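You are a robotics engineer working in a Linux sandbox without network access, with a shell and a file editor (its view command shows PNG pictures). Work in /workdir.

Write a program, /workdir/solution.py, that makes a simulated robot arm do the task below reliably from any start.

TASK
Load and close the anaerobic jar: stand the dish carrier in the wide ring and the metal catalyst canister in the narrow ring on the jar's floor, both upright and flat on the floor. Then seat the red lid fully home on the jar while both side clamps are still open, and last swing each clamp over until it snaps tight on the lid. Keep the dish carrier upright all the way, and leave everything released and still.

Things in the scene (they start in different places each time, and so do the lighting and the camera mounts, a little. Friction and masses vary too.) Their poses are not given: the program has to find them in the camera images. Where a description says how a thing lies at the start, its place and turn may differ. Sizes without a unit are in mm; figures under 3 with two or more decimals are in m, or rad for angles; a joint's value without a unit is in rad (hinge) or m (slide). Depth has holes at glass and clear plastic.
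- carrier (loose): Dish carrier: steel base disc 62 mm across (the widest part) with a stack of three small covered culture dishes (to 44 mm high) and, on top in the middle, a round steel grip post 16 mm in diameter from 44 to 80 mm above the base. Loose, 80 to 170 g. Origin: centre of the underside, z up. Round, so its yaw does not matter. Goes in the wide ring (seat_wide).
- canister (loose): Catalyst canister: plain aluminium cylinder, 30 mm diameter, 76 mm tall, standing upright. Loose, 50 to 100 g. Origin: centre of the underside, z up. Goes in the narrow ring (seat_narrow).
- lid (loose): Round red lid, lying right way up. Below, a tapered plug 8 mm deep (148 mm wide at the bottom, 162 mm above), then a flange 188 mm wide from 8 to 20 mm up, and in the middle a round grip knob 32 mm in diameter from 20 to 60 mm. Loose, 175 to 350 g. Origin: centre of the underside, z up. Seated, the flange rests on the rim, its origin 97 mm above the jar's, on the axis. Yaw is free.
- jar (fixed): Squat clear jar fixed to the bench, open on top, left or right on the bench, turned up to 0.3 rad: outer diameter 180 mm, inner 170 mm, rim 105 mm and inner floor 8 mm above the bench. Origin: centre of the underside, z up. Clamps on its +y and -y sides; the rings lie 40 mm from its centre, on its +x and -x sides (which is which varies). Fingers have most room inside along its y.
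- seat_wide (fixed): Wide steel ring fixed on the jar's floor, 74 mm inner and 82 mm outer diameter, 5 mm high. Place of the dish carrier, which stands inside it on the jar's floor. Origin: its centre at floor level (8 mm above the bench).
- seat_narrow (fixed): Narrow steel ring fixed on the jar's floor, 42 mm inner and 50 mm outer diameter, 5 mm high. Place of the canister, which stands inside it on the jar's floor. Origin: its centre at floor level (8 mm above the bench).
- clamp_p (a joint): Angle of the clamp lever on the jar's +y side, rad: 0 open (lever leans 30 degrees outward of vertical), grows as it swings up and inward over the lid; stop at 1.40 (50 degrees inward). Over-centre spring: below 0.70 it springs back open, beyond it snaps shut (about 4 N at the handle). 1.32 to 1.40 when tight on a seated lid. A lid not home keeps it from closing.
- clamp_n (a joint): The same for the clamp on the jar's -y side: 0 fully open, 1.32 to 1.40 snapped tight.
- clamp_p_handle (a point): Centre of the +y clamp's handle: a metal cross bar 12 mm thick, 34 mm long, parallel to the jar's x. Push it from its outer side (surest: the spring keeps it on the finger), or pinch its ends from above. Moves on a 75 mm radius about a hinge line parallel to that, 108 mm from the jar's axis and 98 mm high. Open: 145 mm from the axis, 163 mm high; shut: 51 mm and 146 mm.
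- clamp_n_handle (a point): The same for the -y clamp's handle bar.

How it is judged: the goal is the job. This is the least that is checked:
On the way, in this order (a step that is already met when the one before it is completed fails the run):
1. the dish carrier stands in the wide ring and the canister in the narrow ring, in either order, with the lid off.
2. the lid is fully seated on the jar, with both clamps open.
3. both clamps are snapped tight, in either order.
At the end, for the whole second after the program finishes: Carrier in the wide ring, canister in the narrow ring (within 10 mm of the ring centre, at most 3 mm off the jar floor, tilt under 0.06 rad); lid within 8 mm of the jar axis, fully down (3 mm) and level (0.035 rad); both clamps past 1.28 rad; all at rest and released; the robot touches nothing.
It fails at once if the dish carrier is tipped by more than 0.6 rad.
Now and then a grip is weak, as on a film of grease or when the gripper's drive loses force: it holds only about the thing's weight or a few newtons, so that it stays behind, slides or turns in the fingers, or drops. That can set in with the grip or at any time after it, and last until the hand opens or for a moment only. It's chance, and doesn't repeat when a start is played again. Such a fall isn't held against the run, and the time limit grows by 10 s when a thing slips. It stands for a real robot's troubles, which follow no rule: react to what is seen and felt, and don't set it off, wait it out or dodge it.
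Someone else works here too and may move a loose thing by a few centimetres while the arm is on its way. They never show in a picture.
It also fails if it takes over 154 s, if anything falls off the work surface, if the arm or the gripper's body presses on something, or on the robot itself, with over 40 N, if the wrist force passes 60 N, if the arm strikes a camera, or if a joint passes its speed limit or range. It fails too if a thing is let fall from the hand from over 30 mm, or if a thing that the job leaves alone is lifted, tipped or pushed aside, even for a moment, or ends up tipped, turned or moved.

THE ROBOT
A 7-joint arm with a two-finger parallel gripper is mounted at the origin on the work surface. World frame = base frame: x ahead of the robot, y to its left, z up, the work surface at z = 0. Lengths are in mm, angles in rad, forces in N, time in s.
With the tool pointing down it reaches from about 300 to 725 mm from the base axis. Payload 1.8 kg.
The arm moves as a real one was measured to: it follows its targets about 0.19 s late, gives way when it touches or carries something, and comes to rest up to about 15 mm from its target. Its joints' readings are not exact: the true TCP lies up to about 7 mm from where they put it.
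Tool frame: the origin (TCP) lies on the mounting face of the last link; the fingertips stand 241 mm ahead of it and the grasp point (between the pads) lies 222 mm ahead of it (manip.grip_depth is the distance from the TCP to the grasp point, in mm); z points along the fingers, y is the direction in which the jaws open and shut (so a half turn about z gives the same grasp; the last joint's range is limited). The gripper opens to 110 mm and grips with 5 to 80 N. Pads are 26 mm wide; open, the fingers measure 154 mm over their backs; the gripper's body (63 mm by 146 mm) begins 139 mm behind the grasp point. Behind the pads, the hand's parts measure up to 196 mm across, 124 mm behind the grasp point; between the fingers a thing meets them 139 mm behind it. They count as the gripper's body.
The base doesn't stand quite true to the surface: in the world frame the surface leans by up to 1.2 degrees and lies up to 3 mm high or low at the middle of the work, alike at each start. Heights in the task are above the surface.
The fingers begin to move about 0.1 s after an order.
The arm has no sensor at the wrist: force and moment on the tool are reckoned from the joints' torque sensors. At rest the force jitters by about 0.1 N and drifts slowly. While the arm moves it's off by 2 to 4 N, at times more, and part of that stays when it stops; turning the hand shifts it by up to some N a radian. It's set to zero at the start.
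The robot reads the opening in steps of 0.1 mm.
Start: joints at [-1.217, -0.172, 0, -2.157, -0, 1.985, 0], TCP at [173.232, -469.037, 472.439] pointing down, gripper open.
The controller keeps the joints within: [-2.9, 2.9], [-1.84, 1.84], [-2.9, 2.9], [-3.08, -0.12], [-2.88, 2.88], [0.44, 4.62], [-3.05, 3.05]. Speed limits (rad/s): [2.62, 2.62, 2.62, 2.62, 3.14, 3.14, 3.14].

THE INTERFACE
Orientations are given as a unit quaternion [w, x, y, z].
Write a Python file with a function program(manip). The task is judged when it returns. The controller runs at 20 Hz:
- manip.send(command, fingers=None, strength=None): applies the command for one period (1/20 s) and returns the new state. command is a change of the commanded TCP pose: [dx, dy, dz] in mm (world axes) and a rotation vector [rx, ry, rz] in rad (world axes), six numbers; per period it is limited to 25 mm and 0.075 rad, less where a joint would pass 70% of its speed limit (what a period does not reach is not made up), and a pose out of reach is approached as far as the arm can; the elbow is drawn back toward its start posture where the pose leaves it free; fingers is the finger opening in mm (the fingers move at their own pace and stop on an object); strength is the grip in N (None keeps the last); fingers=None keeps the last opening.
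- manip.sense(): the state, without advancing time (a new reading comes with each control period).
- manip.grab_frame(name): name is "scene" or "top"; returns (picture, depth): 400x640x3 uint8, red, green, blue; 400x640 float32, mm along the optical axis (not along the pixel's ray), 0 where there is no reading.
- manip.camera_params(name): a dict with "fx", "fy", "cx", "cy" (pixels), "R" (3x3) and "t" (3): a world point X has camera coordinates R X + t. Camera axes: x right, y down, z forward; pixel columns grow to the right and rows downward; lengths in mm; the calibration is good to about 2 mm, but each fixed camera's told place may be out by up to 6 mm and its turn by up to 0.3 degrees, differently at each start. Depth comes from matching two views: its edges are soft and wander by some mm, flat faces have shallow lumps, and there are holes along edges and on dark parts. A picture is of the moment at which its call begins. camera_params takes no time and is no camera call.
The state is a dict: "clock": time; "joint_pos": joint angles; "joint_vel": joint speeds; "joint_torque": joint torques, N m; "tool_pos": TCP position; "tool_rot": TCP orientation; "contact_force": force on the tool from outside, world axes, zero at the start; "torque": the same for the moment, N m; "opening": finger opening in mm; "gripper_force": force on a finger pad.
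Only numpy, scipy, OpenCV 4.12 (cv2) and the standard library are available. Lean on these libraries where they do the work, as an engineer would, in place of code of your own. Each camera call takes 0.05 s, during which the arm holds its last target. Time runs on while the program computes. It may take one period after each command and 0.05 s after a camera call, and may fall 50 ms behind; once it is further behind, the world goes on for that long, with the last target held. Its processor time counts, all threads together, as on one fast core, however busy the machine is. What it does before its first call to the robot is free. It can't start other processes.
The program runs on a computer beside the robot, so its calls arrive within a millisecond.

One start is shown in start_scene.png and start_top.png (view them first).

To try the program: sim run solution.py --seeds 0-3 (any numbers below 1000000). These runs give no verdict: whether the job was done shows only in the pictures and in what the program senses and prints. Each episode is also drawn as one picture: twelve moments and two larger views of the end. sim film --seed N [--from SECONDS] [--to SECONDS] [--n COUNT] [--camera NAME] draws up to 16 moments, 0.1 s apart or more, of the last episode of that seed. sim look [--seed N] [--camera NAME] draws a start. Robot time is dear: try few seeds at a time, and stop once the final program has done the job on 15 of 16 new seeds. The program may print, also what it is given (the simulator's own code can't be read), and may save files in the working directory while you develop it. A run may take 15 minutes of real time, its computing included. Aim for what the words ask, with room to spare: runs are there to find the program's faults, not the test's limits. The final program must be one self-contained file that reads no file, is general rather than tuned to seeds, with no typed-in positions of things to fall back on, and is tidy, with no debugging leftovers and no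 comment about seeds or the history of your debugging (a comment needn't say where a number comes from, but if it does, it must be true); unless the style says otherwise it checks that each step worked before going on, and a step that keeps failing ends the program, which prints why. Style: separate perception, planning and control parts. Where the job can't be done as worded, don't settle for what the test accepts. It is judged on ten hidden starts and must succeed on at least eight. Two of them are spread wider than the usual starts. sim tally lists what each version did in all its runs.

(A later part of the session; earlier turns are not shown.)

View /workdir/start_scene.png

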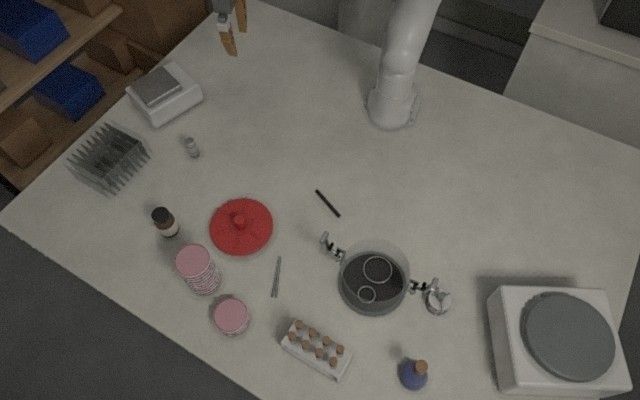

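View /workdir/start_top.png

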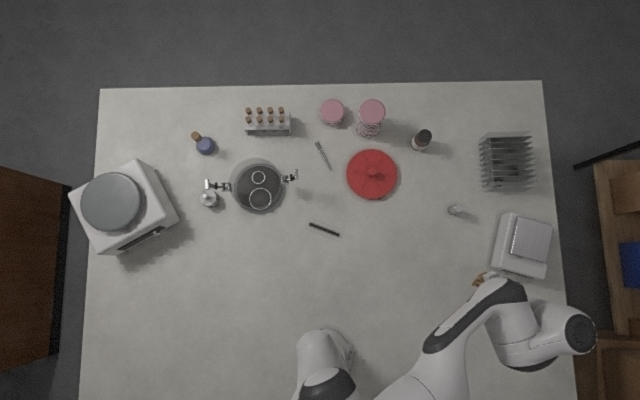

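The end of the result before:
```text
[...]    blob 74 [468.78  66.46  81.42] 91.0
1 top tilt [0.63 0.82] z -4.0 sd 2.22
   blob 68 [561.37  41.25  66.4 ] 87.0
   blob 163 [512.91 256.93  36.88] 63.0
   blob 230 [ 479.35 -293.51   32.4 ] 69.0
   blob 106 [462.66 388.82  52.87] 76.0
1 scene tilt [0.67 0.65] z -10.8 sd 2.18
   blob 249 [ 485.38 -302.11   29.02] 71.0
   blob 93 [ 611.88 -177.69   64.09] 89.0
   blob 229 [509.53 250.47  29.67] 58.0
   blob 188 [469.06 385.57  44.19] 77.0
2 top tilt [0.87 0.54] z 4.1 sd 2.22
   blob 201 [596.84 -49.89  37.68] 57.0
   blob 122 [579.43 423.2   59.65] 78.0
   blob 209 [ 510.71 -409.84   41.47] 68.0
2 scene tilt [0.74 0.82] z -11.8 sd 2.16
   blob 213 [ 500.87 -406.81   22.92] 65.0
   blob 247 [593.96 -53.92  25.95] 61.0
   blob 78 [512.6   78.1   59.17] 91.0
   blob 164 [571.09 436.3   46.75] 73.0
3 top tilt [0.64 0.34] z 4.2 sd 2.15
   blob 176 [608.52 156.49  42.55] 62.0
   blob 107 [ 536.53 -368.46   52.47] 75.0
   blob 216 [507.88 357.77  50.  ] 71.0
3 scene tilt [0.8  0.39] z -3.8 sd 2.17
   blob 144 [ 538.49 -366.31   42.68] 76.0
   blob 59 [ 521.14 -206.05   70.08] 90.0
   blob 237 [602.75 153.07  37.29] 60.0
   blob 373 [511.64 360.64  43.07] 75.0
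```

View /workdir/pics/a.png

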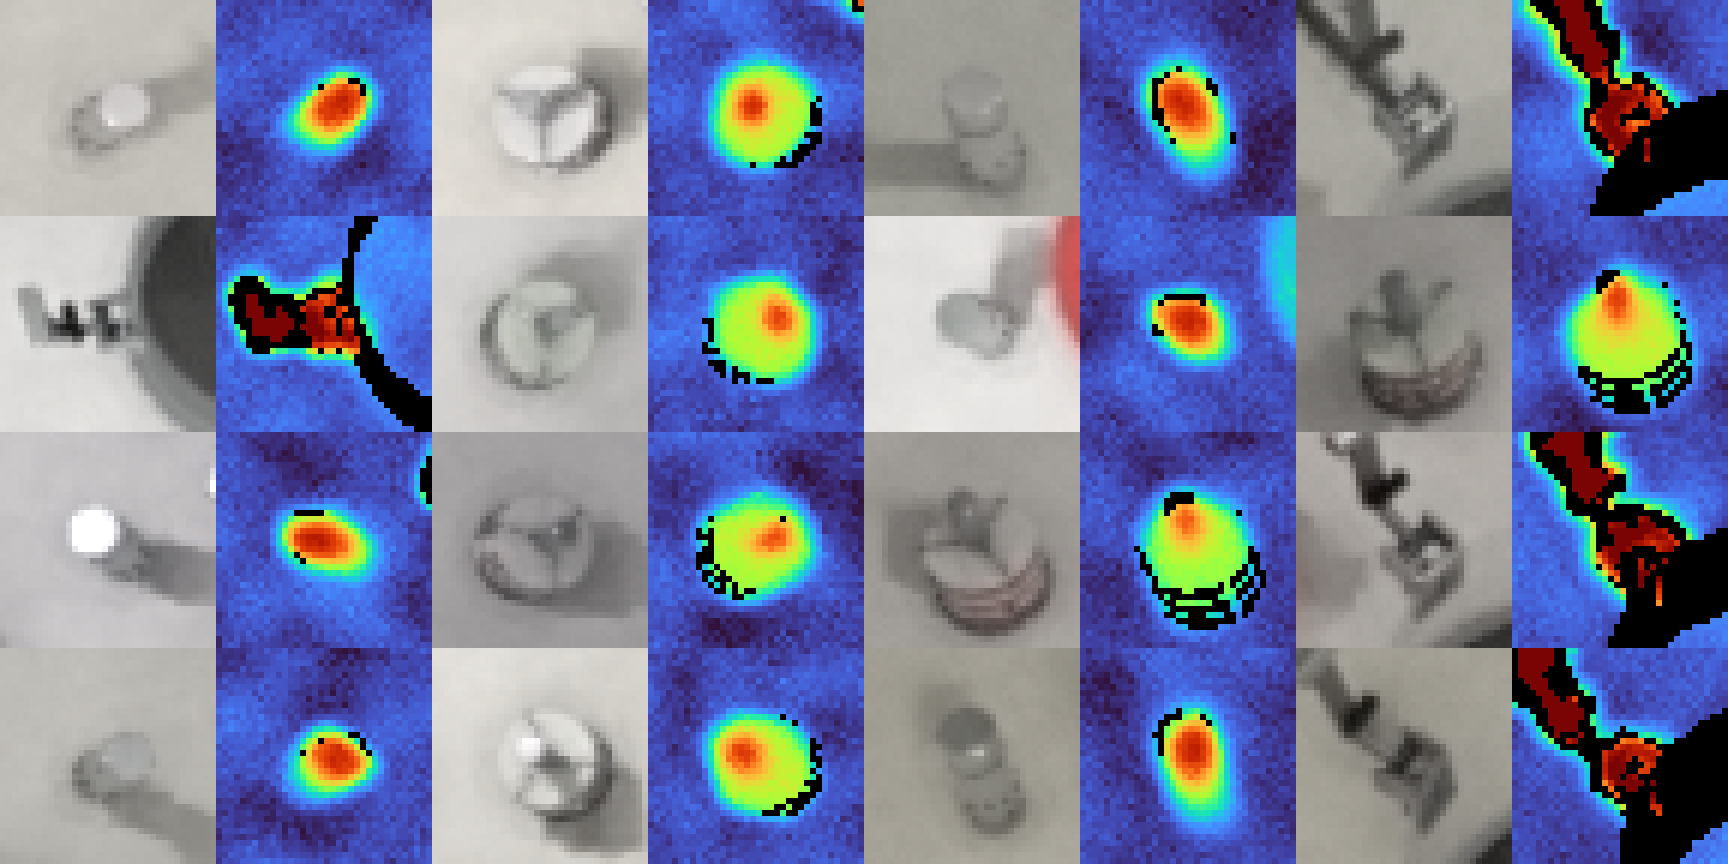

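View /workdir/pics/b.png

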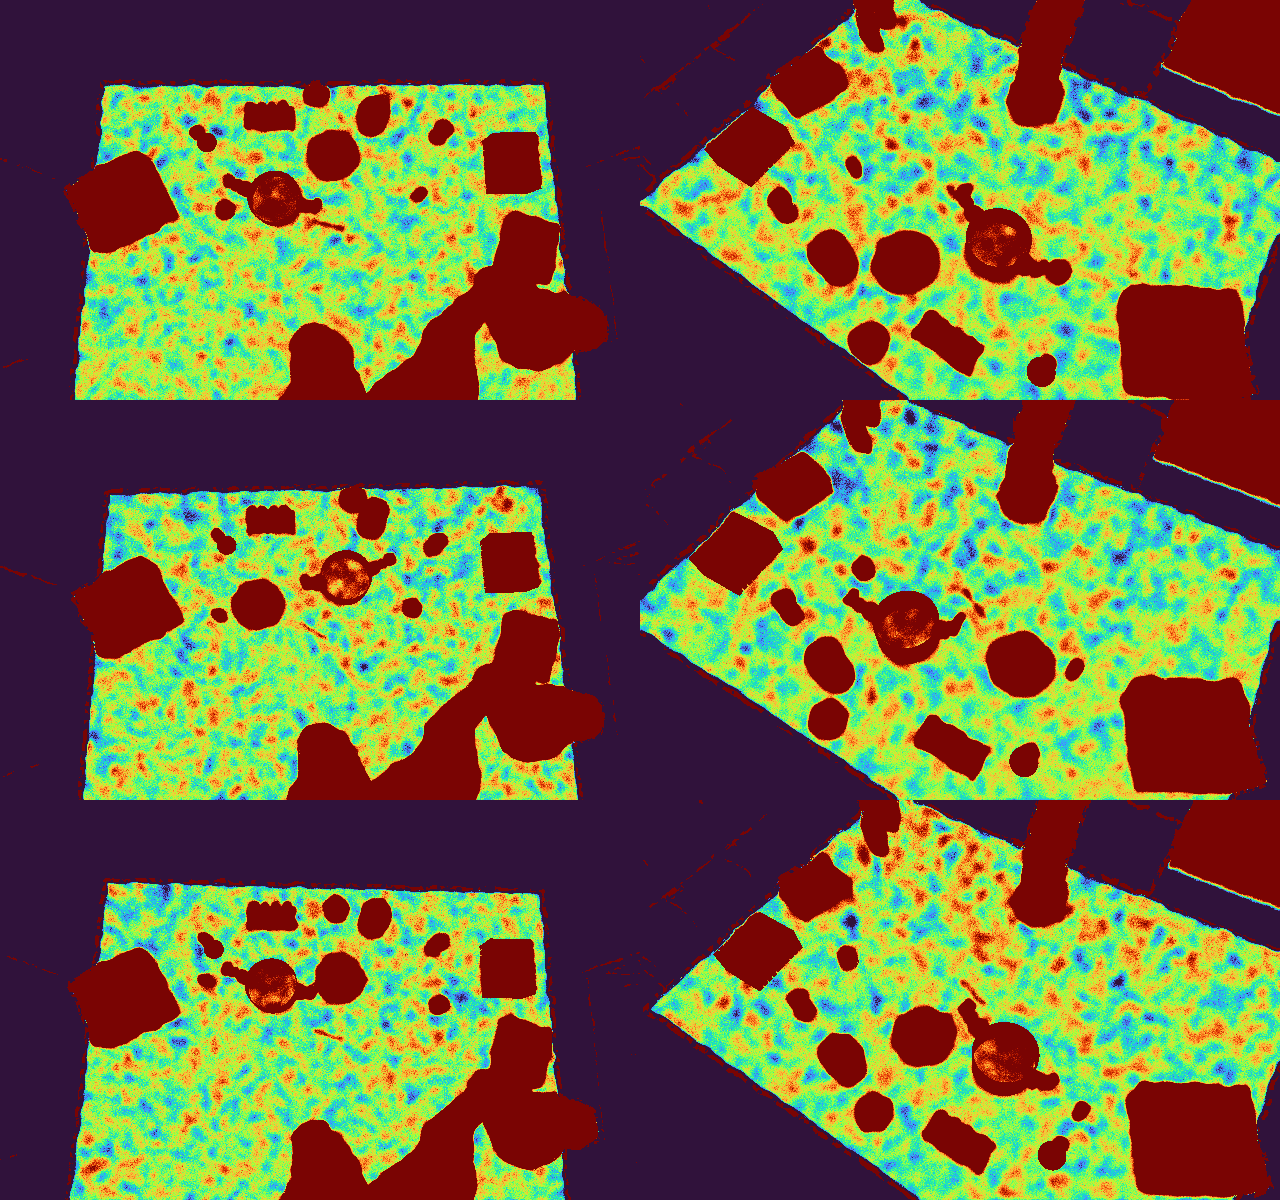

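```bash
cd /workdir; cat > ex.py <<'E'
import numpy as np, pickle
from scipy.spatial.transform import Rotation as Ro
def program(m):
    s=m.sense(); L=[];F=[]
    def rot(s): return Ro.from_quat(np.roll(s['tool_rot'],-1))
    def down(y): return Ro.from_euler('z',y)*Ro.from_euler('x',np.pi)
    T=np.array([0,0,241.])
    c=dict(R=rot(s),p=s['tool_pos']+rot(s).apply(T))
    def step(p,R,f=None):
        d=np.r_[p-R.apply(T)-c['p']+c['R'].apply(T),(R*c['R'].inv()).as_rotvec()]
        s=m.send(d,f); c['p']=p;c['R']=R
        L.append(np.r_[s['clock'],p,s['tool_pos']+rot(s).apply(T),(rot(s)*R.inv()).as_rotvec(),s['contact_force'],s['torque'],s['opening'],s['gripper_force'],s['joint_pos'],s['joint_torque']]);return s
    def move(p,y,t,f=None):
        p0,R0=c['p'],c['R'];w=(down(y)*R0.inv()).as_rotvec();n=int(t*20)
        for i in range(1,n+1):
            u=i/n;u=u**3*(10-15*u+6*u*u);step(p0+(np.array(p)-p0)*u,Ro.from_rotvec(w*u)*R0,f)
    def wait(t,f=None):
        for i in range(int(t*20)): step(c['p'],c['R'],f)
    def settle(p,y,t):
        for i in range(int(t*20)):
            s=m.sense();e=np.array(p)-s['tool_pos']-rot(s).apply(T);w=(down(y)*rot(s).inv()).as_rotvec()
            step(c['p']+.12*e,Ro.from_rotvec(.12*w)*c['R'])
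    def snap():
        F.append(dict(state=m.sense(),**{n:dict(p=m.camera_params(n),f=[m.grab_frame(n) for _ in range(3)]) for n in('top','scene')}))
    def go(p,y,t,f=None):
        move(p,y,t,f);wait(1);settle(p,y,1.5);snap()
    def probe(d,v,fm):
        f0=m.sense()['contact_force'].copy();d=np.array(d,float)
        for i in range(150):
            s=step(c['p']+d*v/20,c['R'])
            if (f0-s['contact_force'])@d>fm:break
        wait(.6)
    snap()
    go([523,-330,110],0,2.5,70)
    move([523,-330,220],0,1,0)
    go([525,165,220],-.25,2.5)
    go([525,165,125],-.25,1,30)
    go([525,165,70],-.25,1,0)
    probe([0,0,-1],15,10);snap()
    go([525,165,90],-.25,1.2)
    probe([np.cos(.25),-np.sin(.25),0],20,10);snap()
    move([525,165,90],-.25,1);move([525,165,220],-.25,1);move([482,348,220],0,1.5,70)
    go([482,348,200],1.2,1.5)
    pickle.dump((np.array(L),F),open('data/ex.pkl','wb'))
E
sim run ex.py --seeds 0; python3 -c "import matplotlib; print(matplotlib.__version__)"; ls pics
```

```text
seed 0: stopped at 43.40 s: the program stopped with an error, or used up its computing time (43.4 s)
  peaks (forces smoothed over 0.04 s; joint_speed as a share of its limit): {'wrist_N': 12.65, 'joint_speed': 0.46}
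  printed:
    Traceback (most recent call last):
      File "/workdir/ex.py", line 44, in program
        pickle.dump((np.array(L),F),open('data/ex.pkl','wb'))
        ~~~~~~~~~~~^^^^^^^^^^^^^^^^^^^^^^^^^^^^^^^^^^^^^^^^^^
    OSError: [Errno 27] File too large
seed 0 drawn, picture: /workdir/pics/film_5_0.png
1 run
a.png
b.png
film_5_0.png
scene.png
top.png
Traceback (most recent call last):
  File "<string>", line 1, in <module>
    import matplotlib; print(matplotlib.__version__)
    ^^^^^^^^^^^^^^^^^
ModuleNotFoundError: No module named 'matplotlib'
```

```bash
cd /workdir; ls -la data; python3 - <<'E'
s=open('ex.py').read()
s=s.replace("    pickle.dump((np.array(L),F),open('data/ex.pkl','wb'))","    np.save('data/exL.npy',np.array(L))\n    for i,f in enumerate(F): pickle.dump(f,open(f'data/ex{i}.pkl','wb'))")
open('ex.py','w').write(s)
E
rm data/ex.pkl; sim run ex.py --seeds 0; df -h . ; python3 - <<'E'
import numpy as np
np.set_printoptions(precision=1,suppress=True,linewidth=200)
L=np.load('data/exL.npy')
for r in L[::4]: print('%.2f'%r[0],r[4:7],'e',r[4:7]-r[1:4],'w',r[7:10]*1000,'F',r[10:13],r[16:18])
E
```

View /workdir/pics/film_5_0.png

```text
total 149560
drwxr-xr-x 2 agent agent     4096 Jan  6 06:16 .
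drwxr-xr-x 4 agent agent     4096 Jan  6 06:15 ..
-rw-r--r-- 1 agent agent 67108864 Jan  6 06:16 ex.pkl
-rw-r--r-- 1 agent agent 21506463 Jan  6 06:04 s0.pkl
-rw-r--r-- 1 agent agent 21506463 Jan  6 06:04 s1.pkl
-rw-r--r-- 1 agent agent 21506463 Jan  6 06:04 s2.pkl
-rw-r--r-- 1 agent agent 21506463 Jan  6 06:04 s3.pkl
seed 0: ran (44.76 s, 0.06 s of it while the program computed)
  peaks (forces smoothed over 0.04 s; joint_speed as a share of its limit): {'wrist_N': 12.65, 'joint_speed': 0.46}
seed 0 drawn, picture: /workdir/pics/film_6_0.png
1 run
Filesystem      Size  Used Avail Use% Mounted on
/dev/vda        252G  1.9G   80G   3% /
0.35 [ 173.2 -469.   230. ] e [-0. -0.  0.] w [-0.  -0.  -0.1] F [-0.3 -0.7  0.1] [110.4   0. ]
0.55 [ 173.2 -469.   230. ] e [-3.  -1.2  1. ] w [  0.    0.  -10.4] F [-0.3 -0.9 -0. ] [75.1  0. ]
0.75 [ 175.1 -468.2  229.7] e [-13.4  -5.3   4.9] w [  0.5   0.9 -49. ] F [-0.8  1.  -1.2] [70.1  0. ]
0.95 [ 187.2 -461.7  226.3] e [-26.   -8.6  10. ] w [  5.5   5.7 -95.4] F [-2.3 -0.1 -0.1] [70.  0.]
1.15 [ 212.9 -451.   218. ] e [-37.2 -12.6  14.4] w [   5.3   10.5 -135.5] F [-2.1 -0.6 -0.7] [70.  0.]
1.35 [ 250.7 -435.9  205.1] e [-45.8 -15.9  17.4] w [   1.7   13.8 -166.7] F [-3.9 -0.4 -1.6] [70.  0.]
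1.55 [ 297.5 -416.1  188.7] e [-50.6 -16.6  18.7] w [  -1.9   13.5 -184.8] F [-4.2  1.  -1.2] [70.  0.]
1.75 [ 347.4 -390.8  168.7] e [-52.3 -11.8  16.4] w [  -1.1    9.4 -187.9] F [-7.4  1.1 -2.9] [70.  0.]
1.95 [ 398.2 -366.2  151.6] e [-47.9  -5.7  15.2] w [   6.4    1.1 -176.4] F [-6.   1.  -2.3] [70.  0.]
2.15 [ 442.8 -347.2  136.6] e [-40.2  -1.3  12.9] w [   9.9   -1.2 -148.2] F [-8.6 -0.3 -0.5] [70.  0.]
2.35 [ 477.9 -333.5  123.7] e [-29.8   2.6   8.5] w [  11.7    0.  -109.3] F [-7.9 -3.8 -2.7] [70.  0.]
2.55 [ 501.9 -325.2  114.5] e [-18.1   6.    3.5] w [ 14.    0.7 -68.5] F [-7.7 -3.1 -1. ] [70.  0.]
2.75 [ 515.6 -321.1  109.8] e [-7.4  8.9 -0.2] w [ 16.3  -1.5 -36. ] F [-9.5 -3.6 -0.5] [70.  0.]
2.95 [ 519.5 -322.   108.7] e [-3.5  8.  -1.3] w [ 14.8  -2.4 -22.9] F [-8.  -2.6  0.3] [70.  0.]
3.15 [ 519.2 -324.3  109. ] e [-3.8  5.7 -1. ] w [ 10.6  -1.3 -20. ] F [-8.6 -4.5 -2.3] [70.  0.]
3.35 [ 518.8 -325.4  108.9] e [-4.2  4.6 -1.1] w [  7.3   0.7 -18.4] F [-9.8 -3.7 -0.4] [70.  0.]
3.55 [ 518.5 -326.   108.7] e [-4.5  4.  -1.3] w [  4.3   2.8 -17. ] F [-11.5  -1.8  -0.7] [70.  0.]
3.75 [ 518.2 -326.8  108.6] e [-4.8  3.2 -1.4] w [  1.5   4.6 -15.9] F [-10.5  -2.4  -2.9] [70.  0.]
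3.95 [ 517.9 -327.6  108.5] e [-6.9  3.4 -2. ] w [ -1.2   8.1 -19.8] F [-10.9  -3.2  -1.1] [70.  0.]
4.15 [ 518.8 -329.1  109.7] e [-8.4  2.8 -1.4] w [ -6.1  10.1 -19.3] F [-9.3 -1.7 -0.7] [70.  0.]
4.35 [ 520.6 -330.9  110.6] e [-8.3  1.1 -0.4] w [-11.9  10.2 -15.7] F [-10.6  -4.2  -3.9] [70.  0.]
4.55 [ 522.4 -331.2  110.4] e [-7.3  0.2 -0.4] w [-13.2   9.  -13.2] F [-9.7 -3.7 -0.4] [70.  0.]
4.75 [ 523.5 -330.9  109.7] e [-6.3 -0.  -0.9] w [-12.4   7.7 -12.1] F [-10.3  -3.8  -1.1] [70.  0.]
4.95 [ 523.9 -330.6  109.5] e [-5.5 -0.1 -1.3] w [-11.7   6.4 -11.8] F [-10.4  -3.1  -2.2] [70.  0.]
5.15 [ 524.1 -330.5  109.5] e [-4.9 -0.3 -1.6] w [-11.5   5.4 -11.9] F [-11.   -3.9  -1.6] [70.  0.]
5.65 [ 524.  -330.4  109.3] e [-4.6 -0.4 -2.1] w [-11.6   5.2 -12.2] F [-10.9  -4.2  -1.3] [70.  0.]
5.85 [ 524.4 -330.7  109.7] e [ -3.7  -0.7 -12.8] w [-10.9   3.8 -11.2] F [-10.   -2.5  -2.2] [24.5  0. ]
6.05 [ 527.5 -333.1  117.2] e [  1.1  -3.  -38.3] w [-10.4  -0.9  -8.3] F [-10.3  -3.   -2.5] [0.5 0. ]
6.25 [ 528.5 -335.2  146.5] e [  4.2  -5.1 -47.9] w [-9.3 -0.5 -5.3] F [-9.6 -2.2 -1.7] [0.5 0. ]
6.45 [ 527.3 -335.8  189.3] e [  4.1  -5.8 -27.8] w [-14.2  -4.2  -4.4] F [-10.   -2.7  -0. ] [0.5 0. ]
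6.65 [ 525.4 -335.2  215.6] e [ 2.4 -5.2 -4.4] w [-19.   -7.3  -5.2] F [-8.9 -3.1 -0.2] [0.5 0. ]
6.85 [ 524.4 -334.4  218.2] e [ 1.4 -8.7 -1.8] w [-18.   -4.7  -3.2] F [-10.3  -2.5  -2.8] [0.5 0. ]
7.05 [ 525.9 -330.7  217.9] e [  2.8 -22.3  -2.1] w [-15.6  -3.6  10.3] F [-10.8  -4.5  -0.8] [0.5 0. ]
7.25 [ 529.8 -315.3  215.6] e [  6.6 -41.9  -4.4] w [-9.7  0.5 28.2] F [-9.6 -6.6 -3.2] [0.5 0. ]
7.45 [ 531.9 -278.8  214.6] e [  8.4 -57.7  -5.4] w [-2.3 10.1 39.1] F [-8.7 -5.7 -2.8] [0.5 0. ]
7.65 [ 533.  -221.6  216.7] e [  9.3 -66.1  -3.3] w [ 3.2 18.5 48.9] F [-9.  -5.2 -0.3] [0.5 0. ]
7.85 [ 533.7 -151.2  218.4] e [  9.7 -68.7  -1.6] w [ 3.5 20.5 55.9] F [-7.5 -3.5 -0.4] [0.5 0. ]
8.05 [532.3 -75.  218.8] e [  8.  -65.5  -1.2] w [ 0.8 20.5 58.6] F [-9.  -2.4 -0.9] [0.5 0. ]
8.25 [529.3  -1.4 218.8] e [  4.8 -57.5  -1.2] w [-3.9 18.7 56.6] F [-9.8 -2.8 -0.2] [0.5 0. ]
8.45 [525.9  62.4 218.8] e [  1.1 -46.   -1.2] w [-8.7 14.7 49.7] F [-8.1 -0.4 -0.3] [0.5 0. ]
8.65 [519.7 111.  218.9] e [ -5.2 -32.4  -1.1] w [-10.7   9.1  38.5] F [-8.9 -2.2 -0.3] [0.5 0. ]
8.85 [516.1 143.  219.1] e [ -8.8 -17.8  -0.9] w [-7.6  6.8 26.2] F [-9.  -1.1 -0.2] [0.5 0. ]
9.05 [516.6 159.8 218.6] e [-8.4 -5.2 -1.4] w [-2.3  6.9 16.9] F [-10.   -2.   -2.3] [0.5 0. ]
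9.25 [517.9 163.6 217.9] e [-7.1 -1.4 -2.1] w [ 0.8  8.2 12.1] F [-8.7 -2.1  0.6] [0.5 0. ]
9.45 [518.9 162.5 217.8] e [-6.1 -2.5 -2.2] w [2.1 8.5 9.1] F [-9.1 -2.1 -1.3] [0.5 0. ]
9.65 [519.  162.5 218. ] e [-6.  -2.5 -2. ] w [2.7 8.4 9. ] F [-8.7 -3.5 -1.3] [0.5 0. ]
9.85 [518.9 162.9 218. ] e [-6.1 -2.1 -2. ] w [3.2 8.4 9.5] F [-7.8 -3.8 -0.4] [0.5 0. ]
10.05 [518.9 163.  218.1] e [-6.1 -2.  -1.9] w [3.6 8.4 9.5] F [-8.9 -4.1  0.1] [0.5 0. ]
10.25 [518.9 163.1 218.1] e [-8.3 -2.6 -2.5] w [ 5.5 11.5 12.4] F [-8.2 -3.9  0.1] [0.5 0. ]
10.45 [520.3 164.4 218.9] e [-9.7 -2.  -2.6] w [ 9.2 13.6 12.1] F [-8.5 -0.6 -1.3] [0.5 0. ]
10.65 [522.4 166.  219.8] e [-9.5 -0.4 -2. ] w [13.2 14.2 10.1] F [-7.6 -2.7 -0. ] [0.5 0. ]
10.85 [524.2 166.1 220. ] e [-8.6  0.3 -1.9] w [13.7 14.1  8.5] F [-9.  -1.   0.9] [0.5 0. ]
11.05 [525.1 165.6 219.9] e [-7.8  0.2 -2. ] w [12.7 14.2  7.8] F [-8.1 -1.7 -1.7] [0.5 0. ]
11.25 [525.3 165.2 219.9] e [-7.5  0.  -2.1] w [11.7 14.5  7.5] F [-9.9 -2.3 -2.5] [0.5 0. ]
11.45 [525.4 165.1 219.9] e [-7.3  0.  -2.1] w [11.3 14.8  7.6] F [-10.3  -2.2  -2.8] [0.5 0. ]
11.95 [525.3 165.2 219.9] e [-7.2  0.1 -2. ] w [11.2 15.1  7.9] F [-9.2 -2.  -2.9] [0.5 0. ]
12.15 [525.4 165.2 219.8] e [-6.4  0.1  7.8] w [10.1 13.8  6.9] F [-8.4 -2.2 -2.6] [27.4  0. ]
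12.35 [527.8 166.  212.8] e [-1.7  1.  30.3] w [8.6 8.  4.5] F [-9.3 -0.9  2. ] [30.  0.]
12.55 [527.8 166.3 184.1] e [ 1.   1.3 36.3] w [6.5 7.  1.1] F [-7.6 -1.   0.9] [30.  0.]
12.75 [524.4 165.8 146.8] e [-0.8  0.8 19.2] w [ 5.1 14.4 -1.1] F [-9.1 -0.8  0.2] [30.  0.]
12.95 [522.  165.4 124.9] e [-3.   0.4 -0.1] w [ 4.9 20.8 -1.7] F [-7.6 -3.4 -1.4] [30.  0.]
13.15 [522.5 165.6 122.5] e [-2.5  0.6 -2.5] w [ 5.2 18.9 -1.6] F [-7.6 -1.6 -0.5] [30.  0.]
13.35 [522.9 165.8 122.6] e [-2.1  0.8 -2.4] w [ 5.1 17.6 -1.5] F [-9.6 -2.9 -0.5] [30.  0.]
13.55 [523.  165.6 122.6] e [-2.   0.6 -2.4] w [ 4.6 17.4 -1.5] F [-10.3  -1.8  -0.5] [30.  0.]
13.75 [523.  165.5 122.5] e [-2.   0.5 -2.5] w [ 4.1 17.2 -1.6] F [-9.2 -2.6 -0.9] [30.  0.]
13.95 [523.  165.4 122.5] e [-2.2  0.5 -2.8] w [ 4.1 19.2 -1.8] F [-10.2  -2.   -0.4] [30.  0.]
14.15 [523.9 165.7 122.7] e [-2.2  1.  -3.7] w [ 6.3 24.5 -2.3] F [-9.3 -1.1 -0.9] [30.  0.]
14.35 [525.5 166.7 123.2] e [-0.8  2.5 -4.3] w [ 9.7 25.4 -1.8] F [-8.4 -1.7 -1.3] [30.  0.]
14.55 [526.8 167.  123.5] e [ 0.9  3.7 -4.8] w [11.5 25.1 -0. ] F [-9.6 -3.  -0.8] [30.  0.]
14.75 [527.3 166.4 124.2] e [ 2.4  3.9 -4.7] w [11.2 24.4  2.9] F [-8.7 -2.1 -2.4] [30.  0.]
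14.95 [526.5 165.5 124.9] e [ 2.7  3.6 -4.3] w [10.5 23.6  5.6] F [-7.9 -1.7 -1.4] [30.  0.]
15.15 [525.5 164.9 125.3] e [ 2.1  3.1 -3.9] w [10.1 23.   7.8] F [-10.3  -2.5  -0.4] [30.  0.]
15.35 [524.8 164.7 125.3] e [ 1.5  2.8 -3.7] w [ 9.8 22.6  8.2] F [-8.6 -2.9 -0.8] [30.  0.]
15.85 [524.6 164.7 125.1] e [ 1.2  2.7 -2.3] w [ 9.3 21.8  6.4] F [-8.7 -2.9 -1.4] [20.9  0. ]
16.05 [524.3 164.5 123.8] e [0.6 1.9 8.7] w [ 7.4 16.   5.1] F [-8.8 -1.8 -0.4] [0.5 0. ]
16.25 [522.3 163.6 115.9] e [-2.  -0.1 21.9] w [4.2 6.8 2.5] F [-9.  -2.9  1.8] [0.5 0. ]
16.45 [521.2 163.1  96.6] e [-3.6 -1.5 20.5] w [0.7 5.2 0.1] F [-6.3 -2.3 -0.8] [0.5 0. ]
16.65 [521.3 163.2  76.6] e [-3.7 -1.8  6.6] w [-1.5 11.5 -1.2] F [-7.8 -0.9 -1.8] [0.5 0. ]
16.85 [521.6 163.2  68.6] e [-3.4 -1.8 -1.4] w [-2.1 14.9 -1.5] F [-8.  -1.5 -0.4] [0.5 0. ]
17.05 [522.  163.4  68.5] e [-3.  -1.6 -1.5] w [-2.  13.8 -1.3] F [-7.6 -2.9  0.1] [0.5 0. ]
17.25 [522.  163.4  68.5] e [-3.  -1.6 -1.5] w [-2.2 13.5 -1.2] F [-8.1 -2.8 -0. ] [0.5 0. ]
17.45 [522.1 163.3  68.5] e [-2.9 -1.7 -1.5] w [-2.4 13.4 -1.3] F [-8.1 -3.8 -0.3] [0.5 0. ]
17.65 [522.1 163.3  68.5] e [-2.9 -1.7 -1.5] w [-2.7 13.3 -1.3] F [-8.6 -4.3 -1.7] [0.5 0. ]
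17.85 [522.3 163.3  68.6] e [-3.8 -2.3 -2. ] w [-3.7 17.6 -1.6] F [-9.  -2.4 -1.7] [0.5 0. ]
18.05 [523.8 164.1  69. ] e [-3.3 -2.2 -2.2] w [-3.5 18.3 -1.4] F [-6.5 -1.5  0.8] [0.5 0. ]
18.25 [525.2 165.1  69.4] e [-2.3 -1.5 -2.2] w [-2.7 16.9 -0.6] F [-9.5 -2.6 -1.7] [0.5 0. ]
18.45 [525.9 165.5  69.6] e [-1.3 -1.  -2.3] w [-2.1 15.7  0.2] F [-8.3 -3.9 -0.2] [0.5 0. ]
18.65 [526.2 165.5  69.6] e [-0.5 -0.7 -2.4] w [-1.8 15.3  0.6] F [-8.2 -3.  -0.2] [0.5 0. ]
18.85 [526.3 165.4  69.6] e [ 0.2 -0.5 -2.6] w [-1.7 15.4  0.8] F [-8.3 -3.  -0.6] [0.5 0. ]
19.05 [526.3 165.4  69.6] e [ 0.8 -0.4 -2.7] w [-1.8 15.6  1.2] F [-7.6 -3.6 -0.8] [0.5 0. ]
19.55 [526.3 165.4  69.6] e [ 1.2 -0.2 -2.1] w [-1.9 15.6  1.5] F [-7.8 -3.1 -1. ] [0.5 0. ]
19.75 [526.1 165.3  69.2] e [ 1.1 -0.3  0.5] w [-1.9 15.3  1.5] F [-8.  -2.3 -0.2] [0.5 0. ]
19.95 [525.3 165.   67.6] e [ 0.3 -0.6  1.8] w [-1.8 14.6  1.5] F [-8.9 -2.  -0.2] [0.5 0. ]
20.15 [524.4 164.7  65.8] e [-0.7 -0.9  3. ] w [-1.6 13.8  1.5] F [-7.9 -0.4 -0.3] [0.5 0. ]
20.35 [523.6 164.4  64. ] e [-1.4 -1.2  4.2] w [-1.4 12.9  1.5] F [-8.6 -3.3 -0.9] [0.5 0. ]
20.55 [523.3 164.3  61.5] e [-1.7 -1.3  4.7] w [-1.3 12.4  1.5] F [-6.1 -2.7 -1.4] [0.5 0. ]
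20.75 [523.3 164.3  58.3] e [-1.8 -1.3  4.5] w [-1.2 12.5  1.5] F [-8.5 -1.2  1.1] [0.5 0. ]
20.95 [523.3 164.3  55.2] e [-1.8 -1.3  4.4] w [-1.2 12.6  1.5] F [-8.7 -1.1 -1.9] [0.5 0. ]
21.15 [523.3 164.3  52.2] e [-1.7 -1.3  4.5] w [-1.2 12.5  1.5] F [-8.2 -2.   0. ] [0.5 0. ]
21.35 [523.3 164.3  49.2] e [-1.7 -1.3  4.5] w [-1.1 12.5  1.4] F [-8.8 -1.4  1.2] [0.5 0. ]
21.55 [523.3 164.4  46.2] e [-1.7 -1.3  4.5] w [-1.1 12.5  1.4] F [-7.4 -0.8 -2. ] [0.5 0. ]
21.75 [523.3 164.4  43.2] e [-1.7 -1.2  4.5] w [-1.  12.5  1.4] F [-7.   1.  -1.1] [0.5 0. ]
21.95 [523.3 164.4  40.2] e [-1.7 -1.2  4.5] w [-1.  12.5  1.4] F [-8.8 -1.2 -0.8] [0.5 0. ]
22.15 [523.3 164.4  37.2] e [-1.7 -1.2  4.5] w [-0.9 12.5  1.4] F [-7.9 -1.6 -1.1] [0.5 0. ]
22.35 [523.3 164.4  34.3] e [-1.7 -1.2  4.5] w [-0.9 12.5  1.4] F [-8.  -1.2 -0.2] [0.5 0. ]
22.55 [523.4 164.4  31.3] e [-1.7 -1.2  4.5] w [-0.8 12.6  1.4] F [-7.9 -2.3 -1.5] [0.5 0. ]
22.75 [523.4 164.4  28.3] e [-1.7 -1.2  4.5] w [-0.8 12.5  1.4] F [-7.1 -1.3 -2.1] [0.5 0. ]
22.95 [523.4 164.5  25.3] e [-1.7 -1.2  4.5] w [-0.7 12.6  1.4] F [-7.9 -1.9 -0.1] [0.5 0. ]
23.15 [523.4 164.5  22.3] e [-1.7 -1.1  4.5] w [-0.7 12.6  1.4] F [-7.8 -2.1 -2.2] [0.5 0. ]
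23.35 [523.4 164.5  19.3] e [-1.6 -1.1  4.5] w [-0.6 12.6  1.4] F [-8.1 -1.1 -1. ] [0.5 0. ]
23.55 [523.4 164.5  16.3] e [-1.6 -1.1  4.5] w [-0.5 12.6  1.3] F [-7.5 -2.1 -0.2] [0.5 0. ]
23.75 [523.6 164.6  14. ] e [-1.4 -1.   5.3] w [-0.3 12.1  1.4] F [-9.8 -3.3  1.8] [0.5 1.4]
23.95 [523.6 164.6  13.9] e [-1.4 -1.   8.1] w [-0.2 11.6  1.4] F [-9.8 -2.5  1.7] [0.5 1.6]
24.15 [523.7 164.7  13.4] e [-1.3 -1.  10.7] w [ 0.1 10.6  1.4] F [-8.7 -2.8  2.9] [0.5 2.5]
24.35 [523.7 164.7  13. ] e [-1.3 -0.9 13.3] w [0.3 9.8 1.5] F [-8.2 -4.2  5.5] [0.5 3.3]
24.55 [523.8 164.7  12.7] e [-1.2 -0.9 15.9] w [0.6 8.9 1.5] F [-10.5  -2.6   7.7] [0.5 4.2]
24.75 [523.8 164.7  12.4] e [-1.2 -0.9 17.1] w [0.8 8.2 1.6] F [-12.6  -2.    9.7] [0.5 5.1]
24.95 [523.8 164.8  12.4] e [-1.2 -0.9 17.1] w [0.8 8.  1.6] F [-12.4  -1.9  10. ] [0.5 5.1]
25.15 [523.8 164.8  12.4] e [-1.2 -0.9 17.1] w [0.8 8.  1.6] F [-12.3  -1.9   9.8] [0.5 5.1]
25.65 [523.8 164.7  12.4] e [-1.2 -0.9 16.6] w [0.8 7.9 1.6] F [-12.2  -1.9   9.9] [0.5 5.1]
25.85 [523.8 164.8  12.4] e [-1.2 -0.8  7.3] w [0.9 6.4 1.5] F [-12.3  -2.   10.1] [0.5 5.1]
26.05 [524.7 165.   13.8] e [ -0.4  -0.4 -14.3] w [2.2 0.1 1.3] F [-10.3  -1.8   4.7] [0.5 1.9]
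26.25 [526.6 165.3  21.6] e [  1.6   0.1 -35.5] w [ 3.1 -6.7  0.8] F [-8.5 -2.3 -2.1] [0.5 0. ]
26.45 [529.3 165.7  47.4] e [  4.3   0.6 -32.8] w [ 2.  -8.4  0.2] F [-7.  -1.6 -2.2] [0.5 0. ]
26.65 [530.6 165.7  74.8] e [  5.6   0.7 -14.8] w [  2.  -12.2  -0.2] F [-8.8 -1.2 -0.4] [0.5 0. ]
26.85 [529.5 165.2  85.7] e [ 4.5  0.2 -4.3] w [  1.8 -12.7  -0.2] F [-9.9 -3.5 -0.9] [0.5 0. ]
27.05 [528.6 164.9  85.8] e [ 3.6 -0.1 -4.2] w [  1.  -10.4  -0.3] F [-8.  -1.4 -1.7] [0.5 0. ]
27.25 [528.5 164.9  85.8] e [ 3.5 -0.1 -4.2] w [  0.9 -10.1  -0.3] F [-7.3 -1.  -1.9] [0.5 0. ]
27.45 [528.5 164.9  85.8] e [ 3.5 -0.1 -4.2] w [  0.9 -10.   -0.3] F [-7.1 -1.2 -2. ] [0.5 0. ]
27.65 [528.5 164.9  85.8] e [ 3.5 -0.1 -4.2] w [  0.9 -10.   -0.3] F [-7.2 -1.1 -2. ] [0.5 0. ]
27.85 [528.5 164.9  85.8] e [ 4.4 -0.2 -5.2] w [  1.1 -12.4  -0.4] F [-7.6 -1.2 -1.6] [0.5 0. ]
28.05 [527.3 164.5  85.5] e [ 4.6 -0.7 -7.6] w [  0.2 -13.1  -0.5] F [-8.2 -1.3 -1.2] [0.5 0. ]
28.25 [525.9 164.   85.5] e [ 4.1 -1.5 -9.7] w [ -1.7 -10.6  -0.7] F [-8.5 -1.5 -2.2] [0.5 0. ]
28.45 [525.7 164.1  87.3] e [ 4.2 -1.9 -9.8] w [-3.3 -9.3 -0.6] F [-7.2 -0.9 -2.3] [0.5 0. ]
28.65 [525.6 164.3  89.5] e [ 4.5 -2.1 -8.6] w [-4.4 -9.5 -0.1] F [-5.5 -0.5 -0.8] [0.5 0. ]
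28.85 [525.5 164.4  90.5] e [ 4.6 -2.3 -7.5] w [ -5.5 -10.    0.4] F [-8.3  0.8 -1.8] [0.5 0. ]
29.05 [525.4 164.5  90.7] e [ 4.8 -2.5 -7.1] w [ -6.5 -10.3   0.8] F [-8.4 -0.4 -1. ] [0.5 0. ]
29.25 [525.4 164.5  90.7] e [ 5.  -2.8 -6.8] w [ -7.6 -10.6   1.2] F [-8.4 -0.6 -1. ] [0.5 0. ]
29.75 [525.4 164.5  90.7] e [ 1.1 -1.8 -6.7] w [ -7.6 -10.6   1.2] F [-8.5 -0.6 -1.3] [0.5 0. ]
29.95 [526.8 164.   91.7] e [-1.4 -1.2 -5.7] w [ -7.3 -12.3  -0.3] F [-8.8 -0.8 -0.4] [0.5 0. ]
30.15 [529.2 162.9  94. ] e [-2.9 -1.4 -3.4] w [ -7.  -14.7  -3.4] F [-7.6 -0.7 -0.1] [0.5 0. ]
30.35 [531.8 161.9  96. ] e [-4.2 -1.4 -1.4] w [ -6.9 -16.5  -6.3] F [-6.6 -1.7 -2.2] [0.5 0. ]
30.55 [535.  161.2  96.4] e [-4.8 -1.1 -1. ] w [ -7.1 -17.1  -9. ] F [-8.3 -2.2 -0.7] [0.5 0. ]
30.75 [538.7 160.7  96.1] e [-5.  -0.6 -1.3] w [ -7.5 -16.9 -11.6] F [-10.1  -0.6   0.5] [0.5 0. ]
30.95 [542.5 160.1  96. ] e [-5.1 -0.2 -1.4] w [ -8.  -16.9 -12.4] F [-9.4 -1.6 -0.7] [0.5 0. ]
31.15 [546.3 159.2  96. ] e [-5.2 -0.1 -1.4] w [ -8.4 -17.  -12.4] F [-6.6 -2.1  0.3] [0.5 0. ]
31.35 [550.2 158.1  96.1] e [-5.2 -0.2 -1.4] w [ -8.6 -17.  -12.5] F [-8.2 -2.2 -0.2] [0.5 0. ]
31.55 [554.1 157.   96.1] e [-5.2 -0.3 -1.3] w [ -8.8 -17.  -12.5] F [-9.9 -2.1 -0.7] [0.5 0. ]
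31.75 [557.9 156.   96.1] e [-5.2 -0.3 -1.4] w [ -9.  -17.  -12.5] F [-9.  -1.9 -0.2] [0.5 0. ]
31.95 [561.8 155.   96.1] e [-5.2 -0.4 -1.3] w [ -9.2 -16.9 -12.5] F [-8.  -1.9 -0.6] [0.5 0. ]
32.15 [565.6 154.   96.1] e [-5.2 -0.4 -1.3] w [ -9.4 -16.9 -12.4] F [-9.1 -2.5 -0.8] [0.5 0. ]
32.35 [569.5 152.9  96.1] e [-5.2 -0.4 -1.3] w [ -9.6 -16.9 -12.4] F [-9.7 -0.  -0.3] [0.5 0. ]
32.55 [573.4 151.9  96.1] e [-5.2 -0.5 -1.3] w [ -9.7 -16.8 -12.4] F [-7.9 -2.6 -1.5] [0.5 0. ]
32.75 [577.2 150.9  96.1] e [-5.3 -0.5 -1.3] w [ -9.9 -16.8 -12.4] F [-8.8 -1.3  1.6] [0.5 0. ]
32.95 [581.1 149.9  96.1] e [-5.3 -0.5 -1.3] w [-10.1 -16.8 -12.4] F [-9.5 -2.8 -0.8] [0.5 0. ]
33.15 [584.9 148.9  96.1] e [-5.3 -0.6 -1.3] w [-10.2 -16.7 -12.4] F [-8.6 -0.6 -1.1] [0.5 1. ]
33.35 [584.9 148.5  96. ] e [-9.2  0.1 -1.4] w [-12.2  -8.8 -11.6] F [-9.  -0.4 -0.1] [0.5 1.2]
33.55 [585.  148.4  96.1] e [-13.    0.9  -1.4] w [-13.5  -2.1 -10.9] F [-12.1   0.3  -0.6] [0.5 1.9]
33.75 [585.1 148.2  96.1] e [-16.8   1.8  -1.3] w [-13.3   5.2 -10.8] F [-13.1   0.7  -0.3] [0.5 2.6]
33.95 [585.1 148.1  96.2] e [-20.6   2.6  -1.2] w [-13.   12.6 -10.8] F [-15.2  -0.9   2. ] [0.5 3.2]
34.15 [585.2 148.   96.3] e [-24.4   3.5  -1.2] w [-12.6  20.1 -10.8] F [-15.8   0.5   2.5] [0.5 3.9]
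34.35 [585.3 147.8  96.3] e [-28.2   4.3  -1.1] w [-12.2  27.7 -10.8] F [-15.4  -0.2   2.1] [0.5 4.6]
34.55 [585.3 147.7  96.4] e [-32.    5.2  -1. ] w [-11.8  35.4 -10.8] F [-18.5  -0.1   4.6] [0.5 5.2]
34.75 [585.4 147.6  96.5] e [-34.9   5.8  -1. ] w [-11.3  43.1 -10.8] F [-19.2   1.6   5.1] [0.5 5.9]
34.95 [585.4 147.5  96.5] e [-34.9   5.7  -0.9] w [-11.1  48.8 -10.9] F [-19.    1.    3.8] [0.5 6.1]
35.15 [585.4 147.5  96.5] e [-34.9   5.7  -0.9] w [-11.3  50.  -10.9] F [-19.    1.5   3.1] [0.5 6.1]
35.65 [585.4 147.4  96.5] e [-34.8   5.7  -0.9] w [-11.3  50.2 -10.9] F [-19.3   1.2   3.1] [0.5 6.1]
35.85 [585.4 147.5  96.5] e [-25.    3.4  -0.1] w [-10.7  51.2 -10.9] F [-19.9   0.4   3.4] [0.5 5.9]
36.05 [584.7 148.   95.9] e [ 3.2 -3.2  1.5] w [ -8.7  53.9 -10.2] F [-12.9  -1.7   5. ] [0.5 3. ]
36.25 [581.6 152.5  89.9] e [34.2 -7.1 -1.8] w [ 1.9 30.1 -3. ] F [-8.4 -2.2 -0.3] [0.5 0. ]
36.45 [556.2 161.9  83.6] e [28.7 -2.5 -6.6] w [ 6.  27.3  4.4] F [-8.2 -1.6 -1.4] [0.5 0. ]
36.65 [533.1 168.9  84.4] e [ 8.1  3.9 -5.8] w [ 6.6 25.8  7.3] F [-10.6  -1.8  -1.5] [0.5 0. ]
36.85 [526.6 168.2  87.4] e [  1.6   3.2 -16.1] w [ 7.2 22.   7. ] F [-7.6 -1.1  0.8] [0.5 0. ]
37.05 [529.4 169.   98.1] e [  4.4   4.  -44.8] w [11.2  7.8  7.2] F [-8.2 -3.9 -2.4] [0.5 0. ]
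37.25 [529.1 168.9 133.6] e [  4.1   3.9 -55.8] w [12.   4.2  8.2] F [-7.4 -1.2 -1.6] [0.5 0. ]
37.45 [529.6 169.3 184.7] e [  4.6   4.3 -31.9] w [14.4 -4.9  9.6] F [-7.1 -2.1  2.4] [0.5 0. ]
37.65 [528.5 169.1 215.6] e [ 3.5  4.  -4.4] w [ 16.3 -12.    9.9] F [-10.3  -1.3   2.6] [0.5 0. ]
37.85 [527.2 168.7 218.7] e [ 3.7 -2.8 -1.3] w [15.5 -9.   1.2] F [-8.  -1.6 -0.4] [46.  0.]
38.05 [525.3 173.1 218.4] e [  7.3 -21.7  -1.6] w [ 15.2  -7.4 -22.1] F [-7.9 -2.7 -1.3] [69.6  0. ]
38.25 [517.3 196.3 217.6] e [  8.5 -37.6  -2.4] w [ 14.9  -5.3 -41.3] F [-8.  -4.3 -2.4] [70.  0.]
38.45 [505.6 238.1 217.6] e [  7.4 -41.   -2.4] w [ 16.9  -6.  -48.4] F [-9.6 -2.2 -2.6] [70.  0.]
38.65 [492.8 285.  217.8] e [  3.8 -33.1  -2.2] w [ 20.8  -5.6 -41. ] F [-9.6 -1.7 -1.2] [70.  0.]
38.85 [482.9 322.9 217.6] e [ -0.6 -18.6  -2.4] w [ 21.3  -4.3 -21.8] F [-8.8 -2.9 -1.2] [70.  0.]
39.05 [478.7 344.4 217. ] e [-3.4 -3.6 -3. ] w [20.6 -2.7 -1.1] F [-11.   -1.8   0.2] [70.  0.]
39.25 [479.  350.1 216.6] e [-3.   2.1 -3.2] w [20.  -1.  -3.5] F [-10.7  -4.3  -1.1] [70.  0.]
39.45 [480.  349.8 216.7] e [-2.   1.8 -1.6] w [ 18.2  -1.  -92. ] F [-9.6 -4.8  0.1] [70.  0.]
39.65 [479.5 350.2 215.9] e [-2.5  2.2  1.1] w [  16.4    0.1 -206.8] F [-11.2  -4.3  -0.1] [70.  0.]
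39.85 [478.9 350.1 213.3] e [-3.1  2.1  3.3] w [  13.7    4.3 -286.5] F [-11.2  -4.9  -0.5] [70.  0.]
40.05 [478.2 349.7 209.4] e [-3.8  1.7  4.1] w [   9.6    9.7 -298. ] F [-11.3  -7.7  -1.4] [70.  0.]
40.25 [477.5 349.3 205.4] e [-4.5  1.3  3.7] w [   5.9   14.9 -236.4] F [-11.7 -11.2  -0.6] [70.  0.]
40.45 [477.2 349.2 202.6] e [-4.8  1.2  2.4] w [   4.7   18.  -131.5] F [ -9.5 -11.8   0. ] [70.  0.]
40.65 [477.4 349.4 201.3] e [-4.6  1.4  1.3] w [  5.3  18.5 -48.5] F [-10.3 -10.8   1.9] [70.  0.]
40.85 [477.9 348.9 201.2] e [-4.1  0.9  1.2] w [  5.1  18.1 -26.2] F [-10.5 -11.   -1. ] [70.  0.]
41.05 [478.  348.7 201.1] e [-4.   0.7  1.1] w [  4.4  17.4 -21.9] F [-11.  -11.9   0. ] [70.  0.]
41.25 [478.1 348.6 201. ] e [-3.9  0.6  1. ] w [  3.5  16.9 -20.9] F [ -9.7 -12.   -0.6] [70.  0.]
41.45 [478.3 348.5 201. ] e [-3.7  0.5  1. ] w [  2.7  16.3 -20.5] F [ -8.8 -11.6  -0.6] [70.  0.]
41.65 [478.4 348.3 200.9] e [-4.   0.3  1.1] w [  2.3  17.7 -22.7] F [ -9.7 -10.8  -1.6] [70.  0.]
41.85 [479.2 348.6 201.1] e [-4.9  0.8  1.7] w [  4.   22.5 -28.5] F [ -9.5 -12.8  -1.8] [70.  0.]
42.05 [480.5 349.6 201.1] e [-4.6  2.3  2.2] w [  8.   23.7 -28.2] F [ -9.6 -13.5  -2.7] [70.  0.]
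42.25 [481.5 349.4 200.2] e [-4.1  2.9  1.7] w [  9.3  23.  -25.7] F [ -8.7 -13.6  -1.6] [70.  0.]
42.45 [482.1 348.8 199.4] e [-3.6  2.9  0.9] w [  8.4  21.8 -23.3] F [ -9.1 -13.2  -0.4] [70.  0.]
42.65 [482.4 348.5 199.2] e [-3.2  2.8  0.3] w [  7.4  21.1 -22. ] F [ -8.6 -13.3  -0.3] [70.  0.]
42.85 [482.6 348.3 199.2] e [-2.8  2.9 -0.1] w [  6.8  20.8 -21.5] F [ -8.1 -12.6   0.2] [70.  0.]
43.05 [482.6 348.2 199.1] e [-2.5  2.9 -0.5] w [  6.   20.4 -21.2] F [ -8.4 -12.9  -0.2] [70.  0.]
```

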